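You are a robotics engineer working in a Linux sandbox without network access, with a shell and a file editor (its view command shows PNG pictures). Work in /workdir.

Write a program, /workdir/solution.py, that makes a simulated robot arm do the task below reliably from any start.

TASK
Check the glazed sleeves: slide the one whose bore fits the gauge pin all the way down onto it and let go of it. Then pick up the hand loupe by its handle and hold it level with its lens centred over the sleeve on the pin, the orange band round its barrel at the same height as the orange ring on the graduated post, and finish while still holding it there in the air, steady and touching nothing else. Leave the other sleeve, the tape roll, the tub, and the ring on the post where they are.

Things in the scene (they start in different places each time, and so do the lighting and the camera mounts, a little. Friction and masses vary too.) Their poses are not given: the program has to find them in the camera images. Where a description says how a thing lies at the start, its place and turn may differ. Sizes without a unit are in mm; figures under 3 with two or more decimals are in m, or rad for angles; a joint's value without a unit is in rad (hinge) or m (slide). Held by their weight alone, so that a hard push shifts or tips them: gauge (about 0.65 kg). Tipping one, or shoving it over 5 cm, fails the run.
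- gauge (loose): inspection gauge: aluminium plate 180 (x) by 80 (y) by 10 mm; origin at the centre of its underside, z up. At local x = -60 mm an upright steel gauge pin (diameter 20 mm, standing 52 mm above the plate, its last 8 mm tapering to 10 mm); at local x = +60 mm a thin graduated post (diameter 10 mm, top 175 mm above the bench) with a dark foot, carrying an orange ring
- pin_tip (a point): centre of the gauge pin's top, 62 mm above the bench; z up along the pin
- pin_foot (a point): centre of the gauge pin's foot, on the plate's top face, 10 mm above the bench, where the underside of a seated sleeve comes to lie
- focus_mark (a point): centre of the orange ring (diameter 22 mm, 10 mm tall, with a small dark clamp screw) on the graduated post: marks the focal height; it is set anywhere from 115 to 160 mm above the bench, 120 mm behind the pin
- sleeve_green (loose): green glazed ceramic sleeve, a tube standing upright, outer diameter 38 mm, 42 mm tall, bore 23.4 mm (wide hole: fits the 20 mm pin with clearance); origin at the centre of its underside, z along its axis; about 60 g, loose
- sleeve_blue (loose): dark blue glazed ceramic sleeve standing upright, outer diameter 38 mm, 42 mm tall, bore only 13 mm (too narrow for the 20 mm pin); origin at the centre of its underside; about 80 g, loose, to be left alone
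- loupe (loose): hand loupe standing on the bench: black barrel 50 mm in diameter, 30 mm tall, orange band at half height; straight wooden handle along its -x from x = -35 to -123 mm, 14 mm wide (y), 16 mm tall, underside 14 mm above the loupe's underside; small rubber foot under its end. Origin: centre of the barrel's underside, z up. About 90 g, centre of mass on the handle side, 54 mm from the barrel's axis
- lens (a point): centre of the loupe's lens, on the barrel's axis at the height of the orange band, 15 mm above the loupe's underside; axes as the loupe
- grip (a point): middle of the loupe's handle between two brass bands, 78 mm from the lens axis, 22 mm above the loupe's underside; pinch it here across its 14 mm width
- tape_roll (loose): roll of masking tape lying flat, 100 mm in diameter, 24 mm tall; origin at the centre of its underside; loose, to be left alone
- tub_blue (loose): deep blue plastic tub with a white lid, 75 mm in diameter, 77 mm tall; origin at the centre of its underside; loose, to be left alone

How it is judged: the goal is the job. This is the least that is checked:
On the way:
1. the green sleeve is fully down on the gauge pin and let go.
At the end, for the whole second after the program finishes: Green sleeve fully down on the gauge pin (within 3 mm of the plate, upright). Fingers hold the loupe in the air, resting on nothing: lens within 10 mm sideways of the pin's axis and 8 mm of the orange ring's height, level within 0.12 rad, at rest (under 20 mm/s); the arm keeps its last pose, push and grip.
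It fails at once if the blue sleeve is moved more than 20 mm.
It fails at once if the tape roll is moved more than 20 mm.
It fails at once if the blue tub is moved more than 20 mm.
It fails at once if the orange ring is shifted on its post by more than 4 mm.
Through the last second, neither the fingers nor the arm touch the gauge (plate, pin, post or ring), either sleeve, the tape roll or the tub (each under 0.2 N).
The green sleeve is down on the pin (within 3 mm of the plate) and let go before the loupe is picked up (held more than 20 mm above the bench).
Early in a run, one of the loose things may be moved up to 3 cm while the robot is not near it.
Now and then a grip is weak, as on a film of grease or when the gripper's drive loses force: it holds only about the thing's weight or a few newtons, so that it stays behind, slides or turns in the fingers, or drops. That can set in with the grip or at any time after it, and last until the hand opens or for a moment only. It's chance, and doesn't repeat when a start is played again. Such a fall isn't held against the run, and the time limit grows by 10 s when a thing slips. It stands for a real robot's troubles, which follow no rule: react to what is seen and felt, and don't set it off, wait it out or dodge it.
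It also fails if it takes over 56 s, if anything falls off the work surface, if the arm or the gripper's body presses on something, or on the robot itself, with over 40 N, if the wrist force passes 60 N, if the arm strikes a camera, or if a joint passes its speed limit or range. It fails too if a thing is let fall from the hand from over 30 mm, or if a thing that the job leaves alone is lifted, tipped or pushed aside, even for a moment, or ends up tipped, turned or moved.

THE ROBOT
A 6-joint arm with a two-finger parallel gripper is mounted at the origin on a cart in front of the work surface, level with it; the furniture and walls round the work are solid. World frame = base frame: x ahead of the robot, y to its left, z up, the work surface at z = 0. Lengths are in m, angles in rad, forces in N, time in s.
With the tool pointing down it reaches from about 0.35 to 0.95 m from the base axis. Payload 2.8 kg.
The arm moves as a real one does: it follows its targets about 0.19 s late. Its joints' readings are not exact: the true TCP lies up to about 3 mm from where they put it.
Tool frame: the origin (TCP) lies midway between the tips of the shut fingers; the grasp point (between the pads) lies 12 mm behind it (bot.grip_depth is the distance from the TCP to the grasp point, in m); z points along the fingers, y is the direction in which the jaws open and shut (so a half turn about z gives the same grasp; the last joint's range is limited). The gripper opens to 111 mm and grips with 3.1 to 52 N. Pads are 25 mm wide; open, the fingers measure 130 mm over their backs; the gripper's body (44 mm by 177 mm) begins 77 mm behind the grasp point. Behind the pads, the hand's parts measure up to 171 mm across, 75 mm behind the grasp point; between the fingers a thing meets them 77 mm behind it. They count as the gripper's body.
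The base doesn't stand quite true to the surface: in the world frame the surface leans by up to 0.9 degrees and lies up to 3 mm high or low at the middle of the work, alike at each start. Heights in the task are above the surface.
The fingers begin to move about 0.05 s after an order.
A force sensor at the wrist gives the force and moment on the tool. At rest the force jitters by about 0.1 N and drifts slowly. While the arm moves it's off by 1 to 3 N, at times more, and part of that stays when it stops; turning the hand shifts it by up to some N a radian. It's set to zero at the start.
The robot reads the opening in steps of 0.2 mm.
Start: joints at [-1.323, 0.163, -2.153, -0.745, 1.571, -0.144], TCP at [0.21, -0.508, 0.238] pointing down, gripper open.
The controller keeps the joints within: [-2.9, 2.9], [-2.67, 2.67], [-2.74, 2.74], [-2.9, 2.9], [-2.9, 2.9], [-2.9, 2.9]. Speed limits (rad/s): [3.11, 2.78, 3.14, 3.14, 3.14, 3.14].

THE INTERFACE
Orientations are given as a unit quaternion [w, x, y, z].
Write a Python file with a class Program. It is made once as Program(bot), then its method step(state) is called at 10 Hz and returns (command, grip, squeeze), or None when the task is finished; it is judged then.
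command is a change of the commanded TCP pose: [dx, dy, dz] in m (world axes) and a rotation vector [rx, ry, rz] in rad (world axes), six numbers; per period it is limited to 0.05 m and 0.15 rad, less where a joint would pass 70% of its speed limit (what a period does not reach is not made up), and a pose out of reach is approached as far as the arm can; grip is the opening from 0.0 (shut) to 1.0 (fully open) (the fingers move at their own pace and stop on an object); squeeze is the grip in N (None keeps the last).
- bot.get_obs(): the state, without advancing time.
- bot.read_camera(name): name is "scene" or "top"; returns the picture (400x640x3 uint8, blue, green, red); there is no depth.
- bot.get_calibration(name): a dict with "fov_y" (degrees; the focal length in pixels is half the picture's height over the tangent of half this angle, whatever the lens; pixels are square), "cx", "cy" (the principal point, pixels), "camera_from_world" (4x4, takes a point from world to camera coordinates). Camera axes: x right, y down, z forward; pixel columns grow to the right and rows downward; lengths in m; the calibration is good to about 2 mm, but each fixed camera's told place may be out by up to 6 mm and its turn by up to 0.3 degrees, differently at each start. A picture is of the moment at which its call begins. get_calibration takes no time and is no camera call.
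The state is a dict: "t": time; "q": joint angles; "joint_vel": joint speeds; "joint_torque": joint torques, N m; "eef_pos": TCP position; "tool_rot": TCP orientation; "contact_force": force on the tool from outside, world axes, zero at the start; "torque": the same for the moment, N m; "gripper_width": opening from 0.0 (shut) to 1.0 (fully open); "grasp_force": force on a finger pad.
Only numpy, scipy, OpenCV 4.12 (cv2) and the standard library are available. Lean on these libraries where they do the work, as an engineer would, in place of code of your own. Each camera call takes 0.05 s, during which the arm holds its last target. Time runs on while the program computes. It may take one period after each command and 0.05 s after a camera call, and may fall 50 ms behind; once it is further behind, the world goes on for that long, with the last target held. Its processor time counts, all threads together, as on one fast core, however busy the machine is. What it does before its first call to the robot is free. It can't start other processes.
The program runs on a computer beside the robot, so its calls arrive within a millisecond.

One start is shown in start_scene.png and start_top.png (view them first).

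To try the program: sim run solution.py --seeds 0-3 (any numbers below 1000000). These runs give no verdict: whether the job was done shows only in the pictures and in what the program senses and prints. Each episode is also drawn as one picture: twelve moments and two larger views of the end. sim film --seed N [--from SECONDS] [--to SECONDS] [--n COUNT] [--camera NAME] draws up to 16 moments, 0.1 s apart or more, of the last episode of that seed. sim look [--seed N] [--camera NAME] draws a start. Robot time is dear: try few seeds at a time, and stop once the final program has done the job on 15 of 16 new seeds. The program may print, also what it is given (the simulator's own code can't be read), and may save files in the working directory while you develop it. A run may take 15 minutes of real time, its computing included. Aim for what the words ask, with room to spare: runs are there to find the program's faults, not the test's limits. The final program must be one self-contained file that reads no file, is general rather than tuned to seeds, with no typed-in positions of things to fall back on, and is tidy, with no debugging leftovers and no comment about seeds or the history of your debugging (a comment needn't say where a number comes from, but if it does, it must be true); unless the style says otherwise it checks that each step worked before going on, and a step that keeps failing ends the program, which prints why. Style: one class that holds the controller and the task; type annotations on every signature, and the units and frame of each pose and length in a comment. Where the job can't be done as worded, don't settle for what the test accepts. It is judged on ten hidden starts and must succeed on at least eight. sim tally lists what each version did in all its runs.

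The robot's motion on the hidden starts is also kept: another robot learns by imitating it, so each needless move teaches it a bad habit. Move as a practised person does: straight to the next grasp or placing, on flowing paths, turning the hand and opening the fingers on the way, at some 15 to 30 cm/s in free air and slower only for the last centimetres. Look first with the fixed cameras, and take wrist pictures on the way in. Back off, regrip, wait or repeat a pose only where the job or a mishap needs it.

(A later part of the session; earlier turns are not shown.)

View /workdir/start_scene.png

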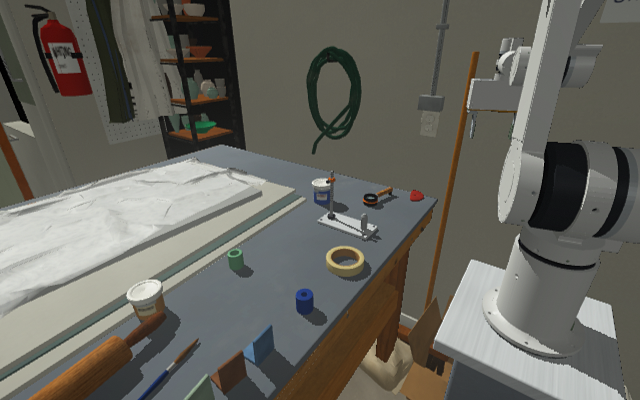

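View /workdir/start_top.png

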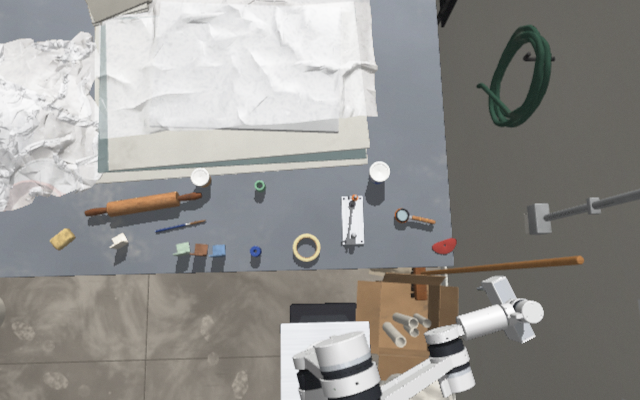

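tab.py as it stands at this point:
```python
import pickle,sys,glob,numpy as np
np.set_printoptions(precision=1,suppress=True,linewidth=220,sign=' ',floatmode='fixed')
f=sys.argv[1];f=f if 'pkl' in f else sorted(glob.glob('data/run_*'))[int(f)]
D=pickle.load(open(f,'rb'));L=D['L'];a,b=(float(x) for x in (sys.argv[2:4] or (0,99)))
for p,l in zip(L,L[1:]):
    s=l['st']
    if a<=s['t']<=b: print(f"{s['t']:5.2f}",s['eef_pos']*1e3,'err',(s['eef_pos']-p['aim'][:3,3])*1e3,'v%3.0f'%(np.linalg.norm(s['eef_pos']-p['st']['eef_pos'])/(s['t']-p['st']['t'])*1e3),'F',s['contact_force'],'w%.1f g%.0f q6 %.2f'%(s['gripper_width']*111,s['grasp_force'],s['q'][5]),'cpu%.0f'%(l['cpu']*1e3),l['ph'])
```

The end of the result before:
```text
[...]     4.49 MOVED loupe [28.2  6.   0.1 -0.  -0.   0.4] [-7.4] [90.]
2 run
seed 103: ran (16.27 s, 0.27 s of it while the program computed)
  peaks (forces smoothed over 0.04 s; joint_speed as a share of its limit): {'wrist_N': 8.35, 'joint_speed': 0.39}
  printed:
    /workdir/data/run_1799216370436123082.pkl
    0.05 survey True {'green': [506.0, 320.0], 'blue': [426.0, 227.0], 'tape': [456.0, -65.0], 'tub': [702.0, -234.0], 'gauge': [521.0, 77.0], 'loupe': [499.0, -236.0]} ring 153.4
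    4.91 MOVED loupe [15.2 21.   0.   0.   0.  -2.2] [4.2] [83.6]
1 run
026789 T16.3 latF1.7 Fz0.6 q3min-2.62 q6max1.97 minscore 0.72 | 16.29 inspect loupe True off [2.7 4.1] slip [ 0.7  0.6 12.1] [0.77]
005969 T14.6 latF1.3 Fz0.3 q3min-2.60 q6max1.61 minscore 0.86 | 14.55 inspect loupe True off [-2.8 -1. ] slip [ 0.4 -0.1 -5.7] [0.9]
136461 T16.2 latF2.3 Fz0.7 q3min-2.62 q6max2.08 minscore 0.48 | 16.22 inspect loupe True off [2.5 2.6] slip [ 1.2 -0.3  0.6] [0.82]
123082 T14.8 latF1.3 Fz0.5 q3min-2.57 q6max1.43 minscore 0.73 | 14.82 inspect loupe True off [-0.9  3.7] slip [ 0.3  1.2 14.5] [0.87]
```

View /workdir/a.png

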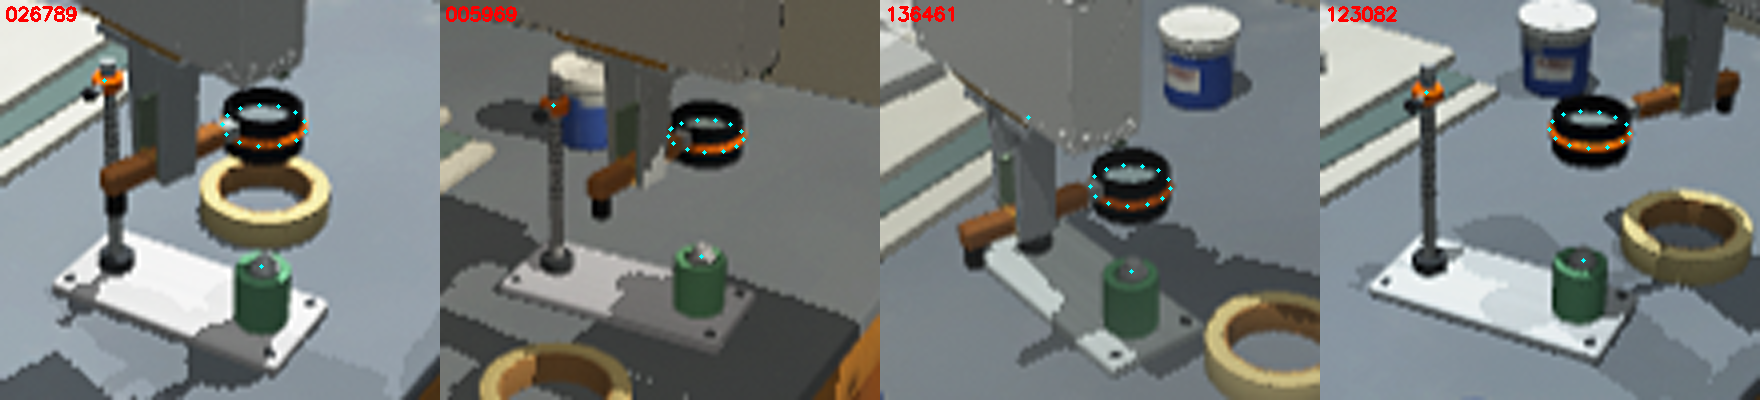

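```bash
cd /workdir; cat > t8.py <<'E'
import pickle,glob,sys,numpy as np,cv2,solution as S
from scipy.spatial.transform import Rotation as R
F=sorted(glob.glob('data/run_*'))[-int(sys.argv[1]):];T=[]
for f in F:
    D=pickle.load(open(f,'rb'));L=D['L'];th=D['things'];best={}
    for l in L:
        s=l['st'];tcp=S.pose(s['eef_pos'],R.from_quat(s['tool_rot'],scalar_first=True).as_rotvec());P=S.apply(tcp,S.hand_skin(s['gripper_width']*.111))
        if l['load']=='green': P=np.vstack([P,S.apply(tcp,S.SKIN['green']*(1,1,-1)+(0,0,.0115))])
        if l['load']=='loupe':
            fl=[d[1] for v in D['P'] for d in v['draw'] if d[0]=='loupe'][-1];P=np.vstack([P,S.apply(tcp@np.linalg.inv(D['P'][-1]['tcp'])@fl,S.SKIN['loupe'])])
        for n,i in(('blue',0),('tape',0),('tub',0),('gauge',1)):
            x,r,h=S.BULK[n][i];g=S.gaps(P,np.array([[*S.apply(th[n],(x,0,0))[:2],r,h-.002]]))[0];best[n]=min(best.get(n,1),g)
    print(f[-10:-4],{k:round(v*1e3) for k,v in best.items()})
    t=np.array([l['st']['t'] for l in L]);p=np.array([l['st']['eef_pos'] for l in L]);v=np.linalg.norm(np.diff(p,axis=0),axis=1)/np.diff(t)
    im=np.full((300,1800,3),255,np.uint8)
    pl=lambda x,y,c:cv2.polylines(im,[np.c_[x,y].astype(np.int32)],False,c,1,cv2.LINE_AA)
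    pl(t[1:]*45,290-v*800,(0,0,255));pl(t*45,290-p[:,2]*1000,(255,0,0));pl(t*45,[150-l['st']['q'][5]*50 for l in L],(0,160,0))
    pl(1050-p[:,1]*500,440-p[:,0]*650,(0,0,0));pl(1520-p[:,1]*500,290-p[:,2]*1000,(0,0,0));T.append(im)
cv2.imwrite('b.png',np.vstack(T[:5]))
E
python t8.py 4; cat solution.py | sed -n '/^class Program/,$p'; awk 'length>115' solution.py
```

View /workdir/b.png

```text
026789 {'blue': 57, 'tape': 59, 'tub': 86, 'gauge': 13}
005969 {'blue': 93, 'tape': 40, 'tub': 49, 'gauge': 4}
136461 {'blue': 57, 'tape': 3, 'tub': 25, 'gauge': 23}
123082 {'blue': 27, 'tape': 30, 'tub': 119, 'gauge': 5}
class Program:
    """Controller and task. The task is a generator that sets the hand's aim once a period."""

    def __init__(self, bot: Any) -> None:
        cv2.setNumThreads(1)
        self.bot = bot
        self.script = self._task()
        self.state: dict[str, Any] = {}
        self.aim = np.eye(4)          # TCP pose wanted now, base
        self.sent = np.eye(4)         # TCP pose last commanded, base
        self.history: list[Array] = []  # time and commanded position (m, base) of past periods
        self.nudge = np.zeros(3)      # sideways correction to the aim (m, base)
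        self.touching = False         # whether contact, not joint friction, may hold the hand off its aim
        self.opening = STROKE         # m
        self.squeeze = 20.0           # N
        self.extrinsics: dict[str, Array] = {}  # corrected camera-from-world poses
        self.offset = np.zeros(3)     # world minus base (m)
        self.things: dict[str, Array] = {}  # world poses of the things on the bench
        self.clutter = np.zeros((0, 4))     # cylinders round everything else there, as in `_bulk`
        self.ring_height = 0.0        # m above the bench
        self.load = ""                # name of the thing in the fingers
        self.grasp = np.eye(4)        # its world pose as seen from the TCP's base pose at the grasp
        self.grasp_axes = np.eye(3)   # tool axes at the grasp, base
        self.slip = np.zeros(3)       # its slide along tool x and z (m) and turn about y (rad)

    # ------------------------------------------------------------ controller

    def step(self, state: dict[str, Any]) -> tuple[Array, float, float] | None:
        self.state = state
        if not self.history:
            self.aim = self.sent = self._tcp()
            self.history.append(np.append(state["t"], self.sent[:3, 3]))
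        try:
            next(self.script)
        except StopIteration:
            return None
        except RuntimeError as reason:
            print(f"Giving up: {reason}")
            return None
        past = np.array(self.history)
        due = np.array([np.interp(state["t"] - LAG, past[:, 0], column) for column in past[:, 1:].T])
        if not self.touching:  # make up for joint friction, once the hand no longer moves sideways
            upright = np.linalg.norm((self.aim[:3, 3] + self.nudge - due)[:2]) < 0.004
            drag = capped((state["eef_pos"] - due) * (1, 1, 0), 0.006) * upright
            self.nudge += 0.7 * (-0.9 * drag - self.nudge)
        change = difference(self.sent, pose(self.nudge) @ self.aim)
        command = np.concatenate([capped(change[:3], 0.045), capped(change[3:], 0.14)])
        now, before = self.bot.get_obs()["t"], self.sent[:3, 3]
        self.sent = displaced(self.sent, command)
        self.history = self.history[-12:] + [np.append(now, before), np.append(now + 0.99 * PERIOD, self.sent[:3, 3])]
        return command, self.opening / STROKE, self.squeeze

    def _tcp(self) -> Array:
        """Measured TCP pose, base."""
        turn = Rotation.from_quat(self.state["tool_rot"], scalar_first=True).as_rotvec()
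        return pose(self.state["eef_pos"], turn)

    def _width(self) -> float:
        """Measured opening (m)."""
        return self.state["gripper_width"] * STROKE

    def _bulk(self, skip: str = "") -> Array:
        """Cylinders (x, y, radius, top z; m, world) round the things on the bench."""
        return np.array([(*apply(frame, (x, 0, 0))[:2], radius, frame[2, 3] + height)
                         for name, frame in self.things.items() if name not in (skip, self.load)
                         for x, radius, height in BULK[name]])

    def _plan(self, goal: Array, rise: float, drop: float, end_speed: float = 0.0, doubt: float = 0.0) -> Path:
        """The lowest clear path to a TCP pose (base), leaving by `rise` and arriving by `drop` (m)
        straight up and down, at `end_speed` (m/s); things may stand `doubt` (m) off their places."""
        start = self.aim
        turn = difference(start, goal)[3:]
        first, last = start[:3, 3] + rise * UP, goal[:3, 3] + drop * UP
        skin = hand_skin(self.opening)
        if self.load:
            skin = np.vstack([skin, apply(self._held(), SKIN[self.load])])
        bulk = self._bulk() + (0, 0, doubt, 0)
        share = np.linspace(0, 1, 61)
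        share = np.interp(share, (0.05, 0.9), (0, 1))
        share = share ** 2 * (3 - 2 * share)
        turned = np.einsum("nij,kj->nki", Rotation.from_rotvec(np.outer(share, turn)).as_matrix() @ start[:3, :3], skin)
        for level in np.arange(min(first[2], last[2]), 0.36, 0.015):
            curve = arch(first, last, level)
            cloud = turned + curve[:, None] + self.offset
            needed = np.minimum(gaps(cloud[[0, -1]], bulk) - 0.001, MARGIN)
            if (gaps(cloud[::2], bulk) >= needed).all():
                break
        points = np.vstack([np.linspace(start[:3, 3], first, 8, endpoint=False), curve,
                            np.linspace(last, goal[:3, 3], 13)[1:]])
        share = np.pad(share, (8, 12), mode="edge")
        along = np.append(0, np.cumsum(np.linalg.norm(np.diff(points, axis=0), axis=1)))
        turning = share * np.linalg.norm(turn * (1.7, 1.7, 1)) / TURN_RATE  # s; leaning swings the whole arm
        limits = np.minimum(CRUISE, np.gradient(along) / (np.gradient(turning) + 1e-9) + 1e-3)
        limits = np.minimum(limits, 0.045 + 2.5 * (along[-1] - along))
        limits[[0, -1]] = 0, end_speed
        changes = np.column_stack([points - start[:3, 3], np.outer(share, turn)])
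        spans = np.maximum(timing(points, limits), 0.9 * np.diff(turning))
        return {"start": start, "goal": goal, "times": np.append(0, np.cumsum(spans)), "changes": changes}

    def _follow(self, path: Path, goal: Callable[[], Array]) -> Iterator[float]:
        """Advance the aim along a path, bending it to the latest goal (base); yields the time left (s)."""
        clock, last, trim = 0.0, self.bot.get_obs()["t"] - PERIOD, np.zeros(6)
        while True:
            now = self.bot.get_obs()["t"]
            clock, last = clock + np.clip(now - last, PERIOD, 1.3 * PERIOD), now
            left = path["times"][-1] - clock
            error = difference(path["goal"], goal()) - trim
            gain = 0.5 if left > 0 else 1.0
            trim += np.concatenate([capped(gain * error[:3], 0.008), capped(gain * error[3:], 0.06)])
            change = np.array([np.interp(clock, path["times"], column) for column in path["changes"].T])
            self.aim = displaced(displaced(path["start"], change), trim)
            yield left
            if left <= 0 and np.linalg.norm(error[:3]) < 0.008 and np.linalg.norm(error[3:]) < 0.06:
                return

    # ------------------------------------------------------------ looking

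    def _view(self, name: str) -> View:
        """Take a picture, noting what the hand and arm hide."""
        self.state = self.bot.get_obs()
        picture, told = self.bot.read_camera(name), self.bot.get_calibration(name)
        tcp = pose(self.offset) @ self._tcp()
        pad = pose((0, self._width() / 2, 0))
        arm = pose(tcp[:3, 3], (self.state["q"][0] + np.pi) * UP)
        screens = [(tcp, BODY[2]), (tcp @ pad, FINGER[2]), (tcp @ pose(turn=np.pi * UP) @ pad, FINGER[2]),
                   *((arm, faces) for _, _, faces in ARM)]
        return {"name": name, "tones": tones(picture), "screens": screens, "tcp": self._tcp(),
                "extrinsic": self.extrinsics.get(name, np.array(told["camera_from_world"])),
                "focal": picture.shape[0] / 2 / np.tan(np.radians(told["fov_y"]) / 2),
                "centre": np.array([told["cx"], told["cy"]])}

    def _survey(self) -> bool:
        """Find every thing and the ring's height, and bring the two cameras into agreement."""
        self.extrinsics = {}
        top, scene = self._view("top"), self._view("scene")
        above, aside = {}, {}
        for name in BULK:
            frame, score = locate([top], name, candidates(top, name), 0.009)
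            if score > 0.5:
                above[name] = frame
                frame, score = locate([scene], name, [resting(frame)[0]], 0.03)
                if score > 0.5:
                    aside[name] = frame
        if not {"green", "gauge", "loupe"} <= above.keys() or "gauge" not in aside:
            return False
        top["extrinsic"], scene["extrinsic"] = reconcile([top, scene], [above, aside])
        self.extrinsics = {"top": top["extrinsic"], "scene": scene["extrinsic"]}
        self.things = {name: locate([top], name, [resting(frame)[0]], 0.021)[0] for name, frame in above.items()}
        self.clutter = clutter(top, self._bulk())
        post = self.things["gauge"] @ pose(POST)
        heights = np.arange(0.105, 0.17, 0.002)
        height = heights[match([scene], "ring", post, np.outer(heights, UP)).argmax()]
        ring, score = refine([scene], "ring", lambda p: post @ pose(p), height * UP, (0.001, 0.001, 0.01))
        self.ring_height = ring[2]
        return score > 0.4

    def _update(self, views: list[View], *names: str, slack: float = 0.003) -> bool:
        """Follow things that have moved by more than `slack` (m) on the bench; True if any has."""
        moved = False
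        for name in self.things.keys() & names:
            old = self.things[name]
            # From the side, a shadow blends the plate's top with its edge.
            usable = [view for view in views if name != "gauge" or view["name"] == "top"]
            place, rest = resting(old)
            spread = (0.003, 0.003, 0.03 if shows_turn(name, old) else 1e-6)
            params, score = refine(usable, name, lambda p: on_bench(*p) @ rest, place, spread)
            new = on_bench(*params) @ rest
            sure, gain = (0.93, 0.04) if name == "gauge" else (0.7, 0.15)  # a plate moved lengthwise still matches well
            if score < sure:
                turns = np.linspace(-0.3, 0.3, 5) if shows_turn(name, old) else (0,)
                other, better = locate(usable, name, [place + turn * UP for turn in turns], 0.036, rest)
                if better > score + gain:
                    new, score = other, better
            change = difference(old, new)
            if score > 0.5 and np.linalg.norm(change[:3]) + 0.03 * abs(change[5]) > slack:
                self.things[name], moved = new, True
        return moved

    def _held(self, offset: Array | None = None, slip: Array | None = None) -> Array:
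        """Pose of the load in the tool frame: as it stood when grasped, centred by the jaws, then slipped."""
        offset, slip = (self.offset if offset is None else offset), (self.slip if slip is None else slip)
        held = pose(-offset @ self.grasp_axes) @ self.grasp
        held[1, 3] = 0
        pads = np.array([0, 0, -self.bot.grip_depth])
        return pose(pads + (slip[0], 0, slip[1]), (0, slip[2], 0)) @ pose(-pads) @ held

    def _inspect(self, views: list[View]) -> bool:
        """Measure where the load sits in the fingers; False if it is not seen there."""
        tcp = views[0]["tcp"]

        def place(params: Array) -> Array:
            offset = np.append(params[:2], 0)
            return pose(offset) @ tcp @ self._held(offset, params[2:])

        start = np.concatenate([self.offset[:2], self.slip])
        spread = (0.001, 0.001, 0.0004, 0.002, 0.005) if self.load == "green" else (0.001, 0.001, 0.0004, 0.0004, 0.05)
        params, score = refine(views, self.load, place, start, spread)
        if score < 0.65:
            slides = np.arange(-0.01, 0.036, 0.002)
            turns = np.arange(-1.5, 1.51, 0.1) if self.load == "loupe" else np.arange(-0.6, 0.61, 0.2)
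            scores = np.array([match(views, self.load, place(np.append(start[:3], (0, turn))), np.outer(slides, tcp[:3, 2]))
                               for turn in turns])
            turn, slide = np.unravel_index(scores.argmax(), scores.shape)
            other, better = refine(views, self.load, place, np.append(start[:3], (slides[slide], turns[turn])),
                                   (0.001, 0.001, 0.001, 0.002, 0.1))
            if better > max(0.55, score + 0.1):
                params, score = other, better
        if score > 0.4:
            self.offset, self.slip = np.append(params[:2], 0), params[2:]
        return score > 0.4

    # ------------------------------------------------------------ hand

    def _over(self, pads: Array) -> Array:
        """TCP pose (base) that puts the pads at a world pose."""
        return pose(-self.offset) @ pads @ pose(self.bot.grip_depth * UP)

    def _awkwardness(self, tcp: Array, previous: Array, opening: float, skip: str) -> float:
        """Cost of a TCP pose (base): turning to it, coming near other things, straining the last joint."""
        sweep = 0.08 + 0.15 * np.hypot(*tcp[:2, 2])  # m: a leaning hand is low over more of the bench
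        nearby = self.clutter[np.linalg.norm(self.clutter[:, :2] - tcp[:2, 3], axis=1) < sweep]
        room = gaps(apply(tcp, hand_skin(opening)) + self.offset, np.vstack([self._bulk(skip), nearby])).min()
        now, there = self._tcp(), heading(previous[:, 0])
        turn = wrap(heading(tcp[:, 0]) - there)
        joint = (self.state["q"][5] + heading(tcp[:, 3]) - heading(now[:, 3])
                 - wrap(there - heading(now[:, 0])) - turn)
        cramp = max(0.0, 0.035 - room) + max(0.0, INNER_REACH + 0.015 - np.hypot(*tcp[:2, 3]))
        return 0.3 * abs(turn) + (cramp / 0.012) ** 2 + 100 * (abs(joint) > 2.6)

    def _off_view(self, tcp: Array) -> float:
        """Angle (rad, 0 to pi) seen from above between the tool's x axis and the way to the scene camera."""
        eye = np.linalg.inv(self.extrinsics["scene"])[:3, 3]
        return abs(wrap(heading(tcp[:, 0]) - heading(eye - tcp[:3, 3])))

    def _sleeve_pinch(self, frame: Array) -> Array:
        """Pads' pose on a sleeve standing at a world pose (its frame): clear, and leaving it in sight."""
        def cost(pads: Array) -> float:
            tcp = self._over(frame @ pads)
            return (self._awkwardness(tcp, self.aim, PINCH["green"][0] + JAW_ROOM, "green")
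                    + 2 * np.sin(self._off_view(tcp)) ** 2)

        return min((pinch(SLEEVE_GRIP, yaw) for yaw in np.arange(-np.pi, np.pi, 0.08)), key=cost)

    def _settle(self, tolerance: float) -> Steps:
        """Wait until the TCP is within `tolerance` (m) of its aim."""
        for _ in range(15):
            if np.linalg.norm(self.state["eef_pos"] - self.aim[:3, 3]) < tolerance:
                return
            yield
        self.sent = self._tcp()  # the arm has dropped part of a command: count on from where it is

    def _pick(self, name: str, choose: Callable[[], Array], doubt: float = 0.0) -> Steps:
< truncated lines 257-320 >
...urther than the load would let them."""
        return self._width() < PINCH[self.load][0] - 0.005

    def _carry(self, path: Path, goal: Callable[[], Array]) -> Steps:
        """Take the load along a path, watching and feeling it; False as soon as it should be regripped."""
        sleeve, duration = self.load == "green", path["times"][-1]
        unseen = weak = 0
        gauge_due = sleeve and duration > 2
        for count, left in enumerate(self._follow(path, goal), 1):
            yield
            if self._blocked():
                return False
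            weak = weak + 1 if self._weak() else 0
            if (count > 1 and count % 3 == 1) or weak or (sleeve and unseen):
                unseen = 0 if self._inspect([self._view("scene")]) else unseen + 1
            elif gauge_due and left < 1.5:
                gauge_due = False
                self._update([self._view("top")], "gauge")
            # Past half way, the pin is the nearest place to put a sliding sleeve.
            slide, turn = (0.022, 0.3) if sleeve and left < duration / 2 else (0.006, 0.1)
            slipped = np.abs(self.slip[:2]).max() > slide or abs(self.slip[2]) > turn
            lifting = self.state["eef_pos"][2] < path["start"][2, 3] + 0.03
            loose = weak >= 2 if lifting else weak >= 5 and not sleeve
            if slipped or loose or self._empty() or (sleeve and unseen > 1):
                print(f"The grip on the {TITLES[self.load]} has slipped or weakened.")
                return False
        return True

    def _release(self, name: str) -> Steps:
        width = PINCH[name][0]
        self.opening, self.load = width + JAW_ROOM, ""
        for _ in range(10):
            yield
            if self._width() > width + 0.008:
                break
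        self.touching = False

    # ------------------------------------------------------------ mishaps

    def _put_back(self) -> Steps:
        """Stand the load where it was picked up. A loupe that droops is laid down over its barrel's rim."""
        name, home = self.load, self.things[self.load]
        pads = np.array([0, 0, -self.bot.grip_depth])

        def leaning(droop: float) -> Array:
            if name == "green":
                return self._placing(home)
            frame = home @ pose(BARREL_RIM, (0, droop, 0)) @ pose(-BARREL_RIM)
            tcp = home @ np.linalg.inv(self.grasp)
            tcp[:3, 3] = apply(frame @ np.linalg.inv(self._held()), pads) - tcp[:3, :3] @ pads - self.offset
            return tcp

        def droop() -> float:
            return max(0.0, self.slip[2] * self.grasp[1, 1])

        def goal() -> Array:
            return leaning(droop())

        yield
        self._inspect([self._view("scene")])
        far = np.linalg.norm(difference(self.aim, goal())[:2]) > 0.04
        for count, _ in enumerate(self._follow(self._plan(goal(), 0.02 * far, 0.02 * far), goal)):
            yield
            if self._empty() or self.state["contact_force"][2] > 8:
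                break
            if count % 2:
                self._inspect([self._view("scene")])
        if name == "loupe" and not self._empty():
            self.squeeze = 4.0  # light enough for the handle to pivot between the pads
            for angle in np.linspace(0, np.pi, 3 + int(droop() / 0.08))[1:]:
                self.aim = leaning(droop() * (1 + np.cos(angle)) / 2)
                yield
        self.touching = True
        yield from self._settle(0.004)

    def _find(self, name: str, near: Array, least: float) -> bool:
        """Look for a thing that has left the fingers near a world pose; True if it matches by `least`."""
        views = scene, top = self._view("scene"), self._view("top")
        if name == "loupe":
            places = [resting(frame)[0] + turn * UP for frame in (near, self.things[name]) for turn in (-0.2, 0, 0.2)]
            trials = [(places, 0.036, np.eye(4)), (candidates(top, name), 0.012, np.eye(4))]
        else:
            patches = blobs(scene, scene["tones"]["green"] > 0.8, SLEEVE_MIDDLE[2], (40, 900))
            places = [near[:3, 3] * (1, 1, 0), *candidates(top, name), *(centre * (1, 1, 0) for centre, _ in patches)]
            places = sorted(places, key=lambda place: np.linalg.norm(place[:2] - near[:2, 3]))[:4]
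            turned = [place + yaw * UP for place in places for yaw in np.arange(0, np.pi, 0.3)]
            trials = [(places, 0.021, np.eye(4)), (turned, 0.012, LYING)]
        best, found = least, None
        for (guesses, reach, rest), lift in product(trials, (0.0, PIN_FOOT[2])):
            frame, score = locate(list(views), name, guesses, reach, pose(lift * UP) @ rest)
            x, y, _ = apply(np.linalg.inv(self.things["gauge"]) @ frame, SLEEVE_MIDDLE)
            if score > best and (abs(x) < 0.09 and abs(y) < 0.04) == (lift > 0):
                best, found = score, frame
        if found is not None:
            self.things[name] = found
        return found is not None

    def _recover(self, name: str) -> Steps:
        """After a failed grasp, a slip or a drop: let go safely and find the thing again."""
        near = self.things[name]
        if self.load and not self._empty():
            yield from self._put_back()
        if self.load and self._empty():
            near = pose(self.offset) @ self._tcp() @ self._held(slip=np.zeros(3))
        yield from self._release(name)
        if self._find(name, near, 0.8):
            return
        x, y, _ = apply(pose(turn=-0.25 * UP), self.aim[:3, 3])  # step aside, as the hand may hide it
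        aside = pinch((x, y, 0.2), heading(self.aim[:, 0]))
        for _ in self._follow(self._plan(aside, 0.04, 0.0), lambda: aside):
            yield
        for _ in range(2):
            yield from self._settle(0.005)
            if self._find(name, near, 0.6):
                return
        raise RuntimeError(f"the {TITLES[name]} has fallen and does not lie so that it can be picked up")

    def _stand_up(self) -> Steps:
        """Pinch a lying sleeve with the hand leaning one way, swing it the other, and set it on its end."""
        frame = self.things["green"]
        middle, axis = apply(frame, SLEEVE_MIDDLE), frame[:3, 2]
        # Pointing far outward from the base would sink the wrist onto the bench.
        ways = [pose(middle, heading(way) * UP) for way in (axis, -axis) if np.cos(heading(way) - heading(middle)) < 0.35]
        centre, pads = min(((way, way @ pinch(0.003 * UP, flip, 0.85)) for way, flip in product(ways, (0.0, np.pi))),
                           key=lambda option: self._awkwardness(self._over(option[1]), self.aim, 0.07, "green"))
        if not (yield from self._pick("green", lambda: np.linalg.inv(frame) @ pads)):
            return
        centre = self.things["green"] @ np.linalg.inv(frame) @ centre
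        swung = pose(0.006 * UP) @ centre @ pose(turn=(0, 1.33, 0)) @ np.linalg.inv(centre)
        goal = self._placing(swung @ self.things["green"])
        for _ in self._follow(self._plan(goal, 0.025, 0.02), lambda: goal):
            yield
            if self._empty() or self._blocked():
                return
        yield from self._settle(0.003)
        yield from self._release("green")

    # ------------------------------------------------------------ task

    def _task(self) -> Steps:
        for _ in range(ATTEMPTS):
            if self._survey():
                break
            yield
        else:
            raise RuntimeError("the sleeve, the gauge with its ring or the loupe is not in the pictures")
        for name, job in (("green", self._seat_sleeve), ("loupe", self._present_loupe)):
            for _ in range(ATTEMPTS):
                if (yield from job()):
                    break
                yield from self._recover(name)
            else:
                raise RuntimeError(f"{ATTEMPTS} tries with the {TITLES[name]} have failed")

    def _seated(self, views: list[View]) -> bool:
        """Whether the sleeve is seen fully down on the pin."""
        seat = self.things["gauge"] @ pose(PIN_FOOT)
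        shift, score = refine(views, "green", lambda p: seat @ pose(p), np.zeros(3), (0.001, 0.001, 0.003))
        return score > 0.5 and shift[2] < 0.003

    def _seat_sleeve(self) -> Steps:
        """Pick up the green sleeve, slide it down the pin and let go; True if it is then seen seated."""
        if np.linalg.norm(self.things["green"][:3, 3] - apply(self.things["gauge"], PIN_FOOT)) < 0.008:
            return True  # it has fallen onto the pin
        if self.things["green"][2, 2] < 0.5:
            print("The green sleeve lies on its side.")
            yield from self._stand_up()
            return False
        if not (yield from self._pick("green", lambda: self._sleeve_pinch(self.things["green"]), doubt=0.03)):
            return False
        spin = heading((self._sleeve_pinch(self.things["gauge"] @ pose(PIN_FOOT)) @ self.grasp)[:, 0])

        def above(height: float) -> Array:
            """TCP pose (base) with the sleeve's underside `height` (m) above the pin's foot."""
            return self._placing(self.things["gauge"] @ pose(PIN_FOOT + height * UP, spin * UP))

        entry = PIN_LENGTH + 0.006
        if not (yield from self._carry(self._plan(above(entry), 0.018, 0.012, 0.04), lambda: above(entry))):
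            return False
        for _ in range(2):
            if (yield from self._slide_down(above, entry)):
                break
            if self._empty():
                return False
            print("The sleeve does not go down the pin.")
            yield from self._lift_and_look(above, entry)
        else:
            return False
        yield from self._release("green")
        views = [self._view("scene"), self._view("top")]
        self.things["green"] = self.things["gauge"] @ pose(PIN_FOOT)
        self._update(views, "loupe", "tub", "tape")
        return self._seated(views[:1])

    def _slide_down(self, above: Callable[[float], Array], height: float) -> Steps:
        """Lower the sleeve from `height` (m), yielding sideways, until it is felt to rest; True if on the plate."""
        forces = [self.state["contact_force"]]
        while not self._empty():
            actual = height + self.state["eef_pos"][2] - self.aim[2, 3]
            if actual > PIN_LENGTH + 0.002:
                forces.append(self.state["contact_force"])
            push = self.state["contact_force"] - np.mean(forces[-4:], axis=0)
            sideways = push * (1, 1, 0)
            self.touching = self.touching or actual < PIN_LENGTH - 0.008 or np.linalg.norm(sideways) > 3
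            if self.touching:
                self.nudge += capped(0.0002 * (sideways - capped(sideways, 2.0)), 0.001)
            self.squeeze = 8.0 if actual > PIN_LENGTH / 2 else 5.0  # light, so that a blocked sleeve gives
            if push[2] > (3 if actual < 0.006 else 7) or height < -0.008:
                self.aim = above(actual)
                return actual < 0.006
            speed = 0.04 if height > PIN_LENGTH - 0.015 else np.clip(3 * height, 0.015, 0.06)
            height -= PERIOD * speed * (0.3 if push[2] > 3 else 1)
            self.aim = above(height)
            yield
        return False

    def _lift_and_look(self, above: Callable[[float], Array], height: float) -> Steps:
        """Draw the sleeve back to `height` (m) and measure it and the gauge afresh."""
        self.squeeze = PINCH["green"][1]
        for _ in self._follow(self._plan(above(height), 0.0, 0.0), lambda: above(height)):
            yield
        self.touching = False
        yield from self._settle(0.003)
        views = [self._view("scene"), self._view("top")]
        self._update(views, "gauge")
        self._inspect(views)
        self.aim = above(height)
        yield from self._settle(0.0015)

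    def _focus(self, yaw: float) -> Array:
        """World pose of the loupe with its lens over the pin at the ring's height."""
        return self.things["gauge"] @ pose(np.append(PIN_FOOT[:2], self.ring_height) - LENS, yaw * UP)

    def _present_loupe(self) -> Steps:
        """Pick up the loupe and hold it over the pin; True once it is seen there, level and steady."""
        def cost(choice: tuple[float, float]) -> float:
            pick = self._over(self.things["loupe"] @ pinch(LOUPE_GRIP, choice[0]))
            hold = self._over(self._focus(choice[1]) @ pinch(LOUPE_GRIP, choice[0]))
            lens_hidden = max(0.0, abs(self._off_view(hold) - choice[0]) - 2.2)
            by_post = max(0.0, abs(choice[1]) - 1.8)
            return (self._awkwardness(pick, self.aim, 0.0, "loupe") + self._awkwardness(hold, pick, 0.0, "loupe")
                    + 3 * (lens_hidden + by_post))

        flip, yaw = min(product((0.0, np.pi), np.arange(-2.0, 2.01, 0.1)), key=cost)
        if not (yield from self._pick("loupe", lambda: pinch(LOUPE_GRIP, flip))):
            return False

        def goal() -> Array:
            return self._placing(self._focus(yaw))

        if not (yield from self._carry(self._plan(goal(), 0.015, 0.0), goal)):
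            return False
        slips = []
        for _ in range(20):
            yield
            seen = self._inspect([self._view("scene")])
            if self._empty() or abs(self.slip[2]) > 0.15:
                break
            slips.append(self.slip[2])
            miss = difference(self._tcp(), goal())
            if np.linalg.norm(difference(self.aim, goal())[:3]) > 0.0015:
                self.aim = goal()
            if (seen and not self._weak() and len(slips) >= 3 and np.ptp(slips[-3:]) < 0.012
                    and np.linalg.norm(miss[:3]) < 0.003 and np.linalg.norm(miss[3:]) < 0.03):
                return True
        print("The loupe does not stay level over the pin.")
        return False
        self.history = self.history[-12:] + [np.append(now, before), np.append(now + 0.99 * PERIOD, self.sent[:3, 3])]
        turned = np.einsum("nij,kj->nki", Rotation.from_rotvec(np.outer(share, turn)).as_matrix() @ start[:3, :3], skin)
            sure, gain = (0.93, 0.04) if name == "gauge" else (0.7, 0.15)  # a plate moved lengthwise still matches well
        spread = (0.001, 0.001, 0.0004, 0.002, 0.005) if self.load == "green" else (0.001, 0.001, 0.0004, 0.0004, 0.05)
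            scores = np.array([match(views, self.load, place(np.append(start[:3], (0, turn))), np.outer(slides, tcp[:3, 2]))
            places = [resting(frame)[0] + turn * UP for frame in (near, self.things[name]) for turn in (-0.2, 0, 0.2)]
            places = [near[:3, 3] * (1, 1, 0), *candidates(top, name), *(centre * (1, 1, 0) for centre, _ in patches)]
        ways = [pose(middle, heading(way) * UP) for way in (axis, -axis) if np.cos(heading(way) - heading(middle)) < 0.35]
        centre, pads = min(((way, way @ pinch(0.003 * UP, flip, 0.85)) for way, flip in product(ways, (0.0, np.pi))),
        """Lower the sleeve from `height` (m), yielding sideways, until it is felt to rest; True if on the plate."""
```

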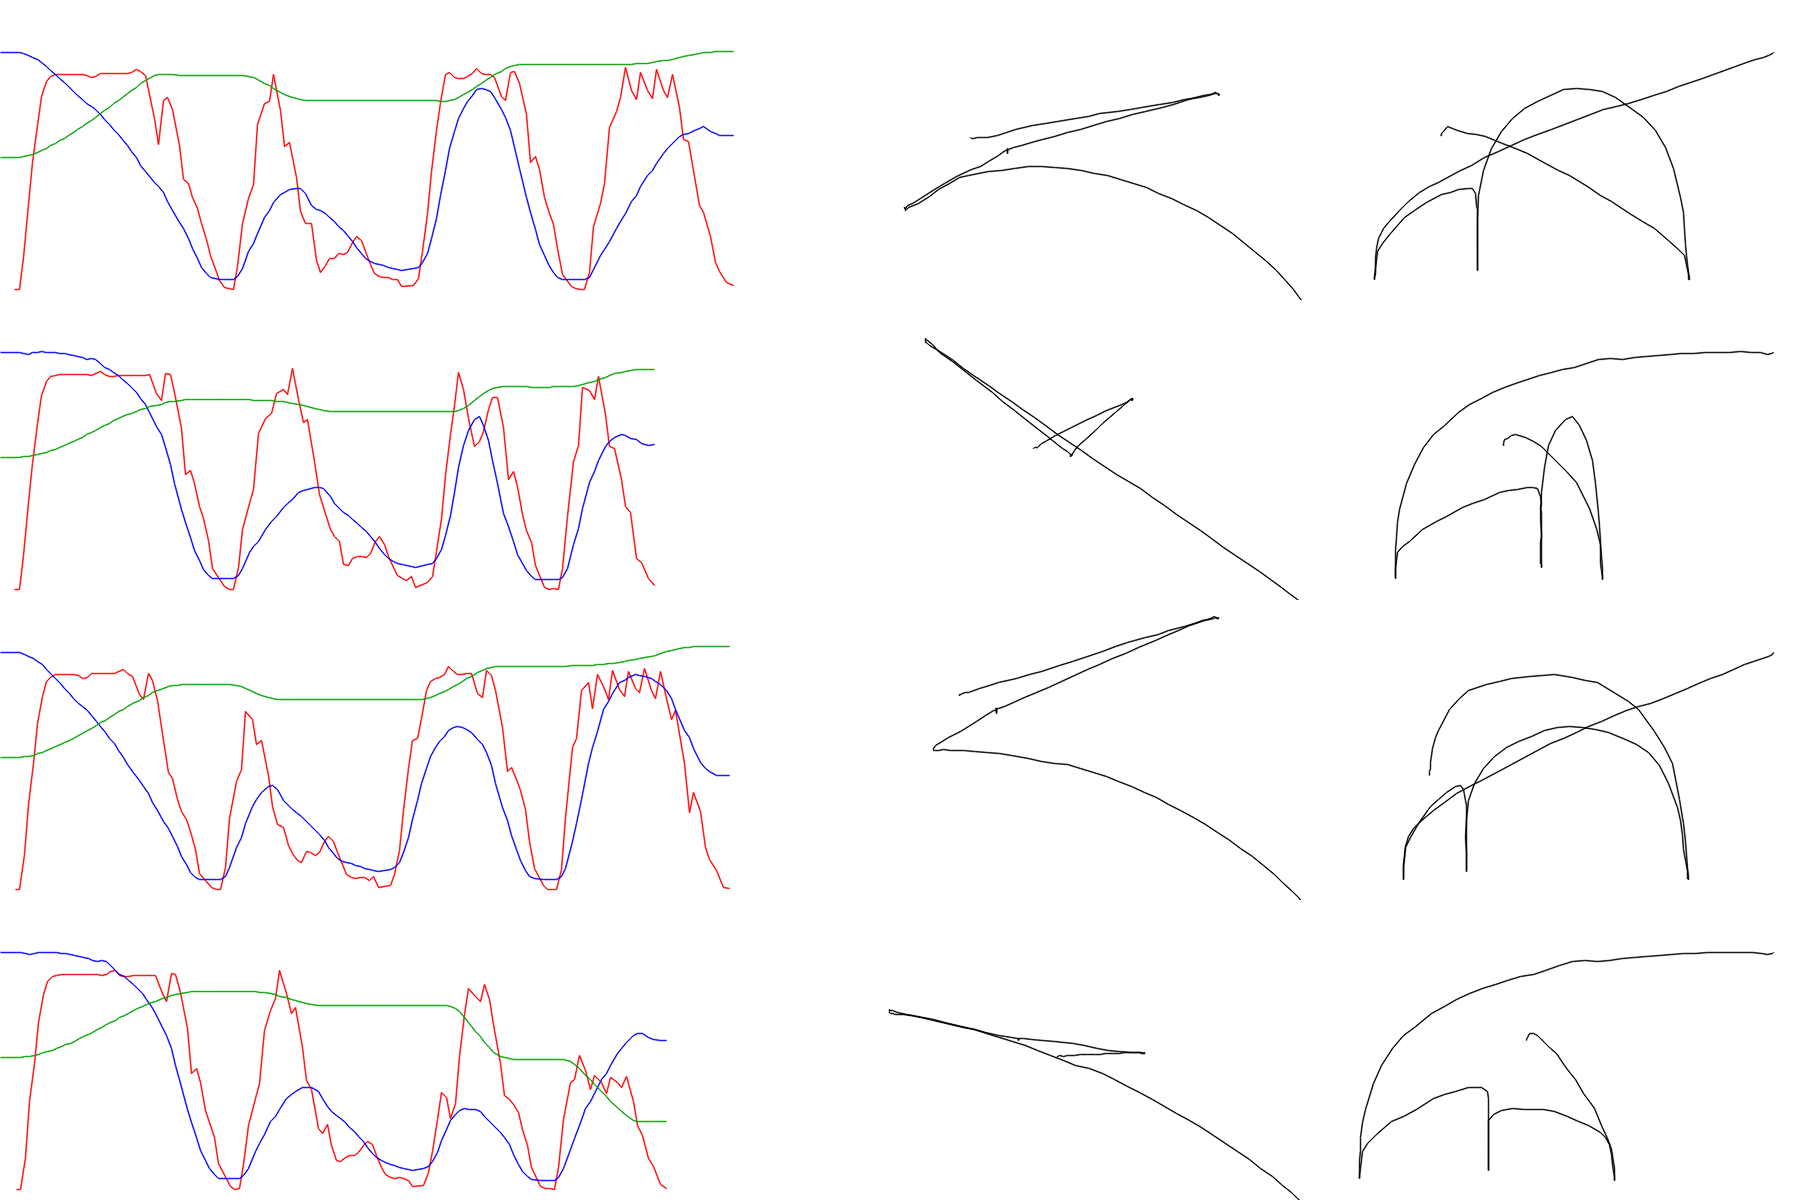

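```bash
cd /workdir; sed -i 's/best\[n\]=min(best.get(n,1),g)/best[n]=min(best.get(n,(1,)),(round(g*1e3)\/1e3,round(s["t"],1),l["ph"].split("\/")[-1],l["load"],int(np.argmin([S.gaps(q,np.array([[*S.apply(th[n],(x,0,0))[:2],r,h-.002]]))[0] for q in P])) if g<.02 else -1))/; s/{k:round(v\*1e3) for k,v in best.items()}/{k:[str(a) for a in v] for k,v in best.items() if v[0]<.02}/' t8.py; python t8.py 24
```

```text
125143 {}
266083 {}
819968 {'gauge': ['0.014', '8.2', '_release', '', '27']}
280034 {'gauge': ['0.009', '9.1', '_release', '', '27']}
798528 {}
701864 {}
042222 {}
550825 {}
662485 {}
931104 {'gauge': ['0.005', '9.4', '_pick', '', '27']}
950609 {}
510606 {'gauge': ['0.002', '9.2', '_slide_down', 'green', '27']}
548368 {'gauge': ['0.016', '11.8', '_release', '', '27']}
198914 {}
020620 {'gauge': ['-0.027', '13.2', '_carry', 'loupe', '40']}
256932 {'gauge': ['0.019', '14.8', '_pick', '', '27']}
483308 {}
737231 {}
247487 {'blue': ['0.014', '9.8', '_pick', '', '27'], 'gauge': ['0.018', '13.8', '_recover', '', '15']}
127806 {'blue': ['0.014', '12.0', '_pick', '', '27']}
026789 {'gauge': ['0.013', '7.2', '_slide_down', 'green', '27']}
005969 {'gauge': ['0.004', '9.7', '_pick', '', '27']}
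136461 {'tape': ['0.003', '8.7', '_pick', '', '6']}
123082 {'gauge': ['0.005', '9.5', '_pick', '', '27']}
```

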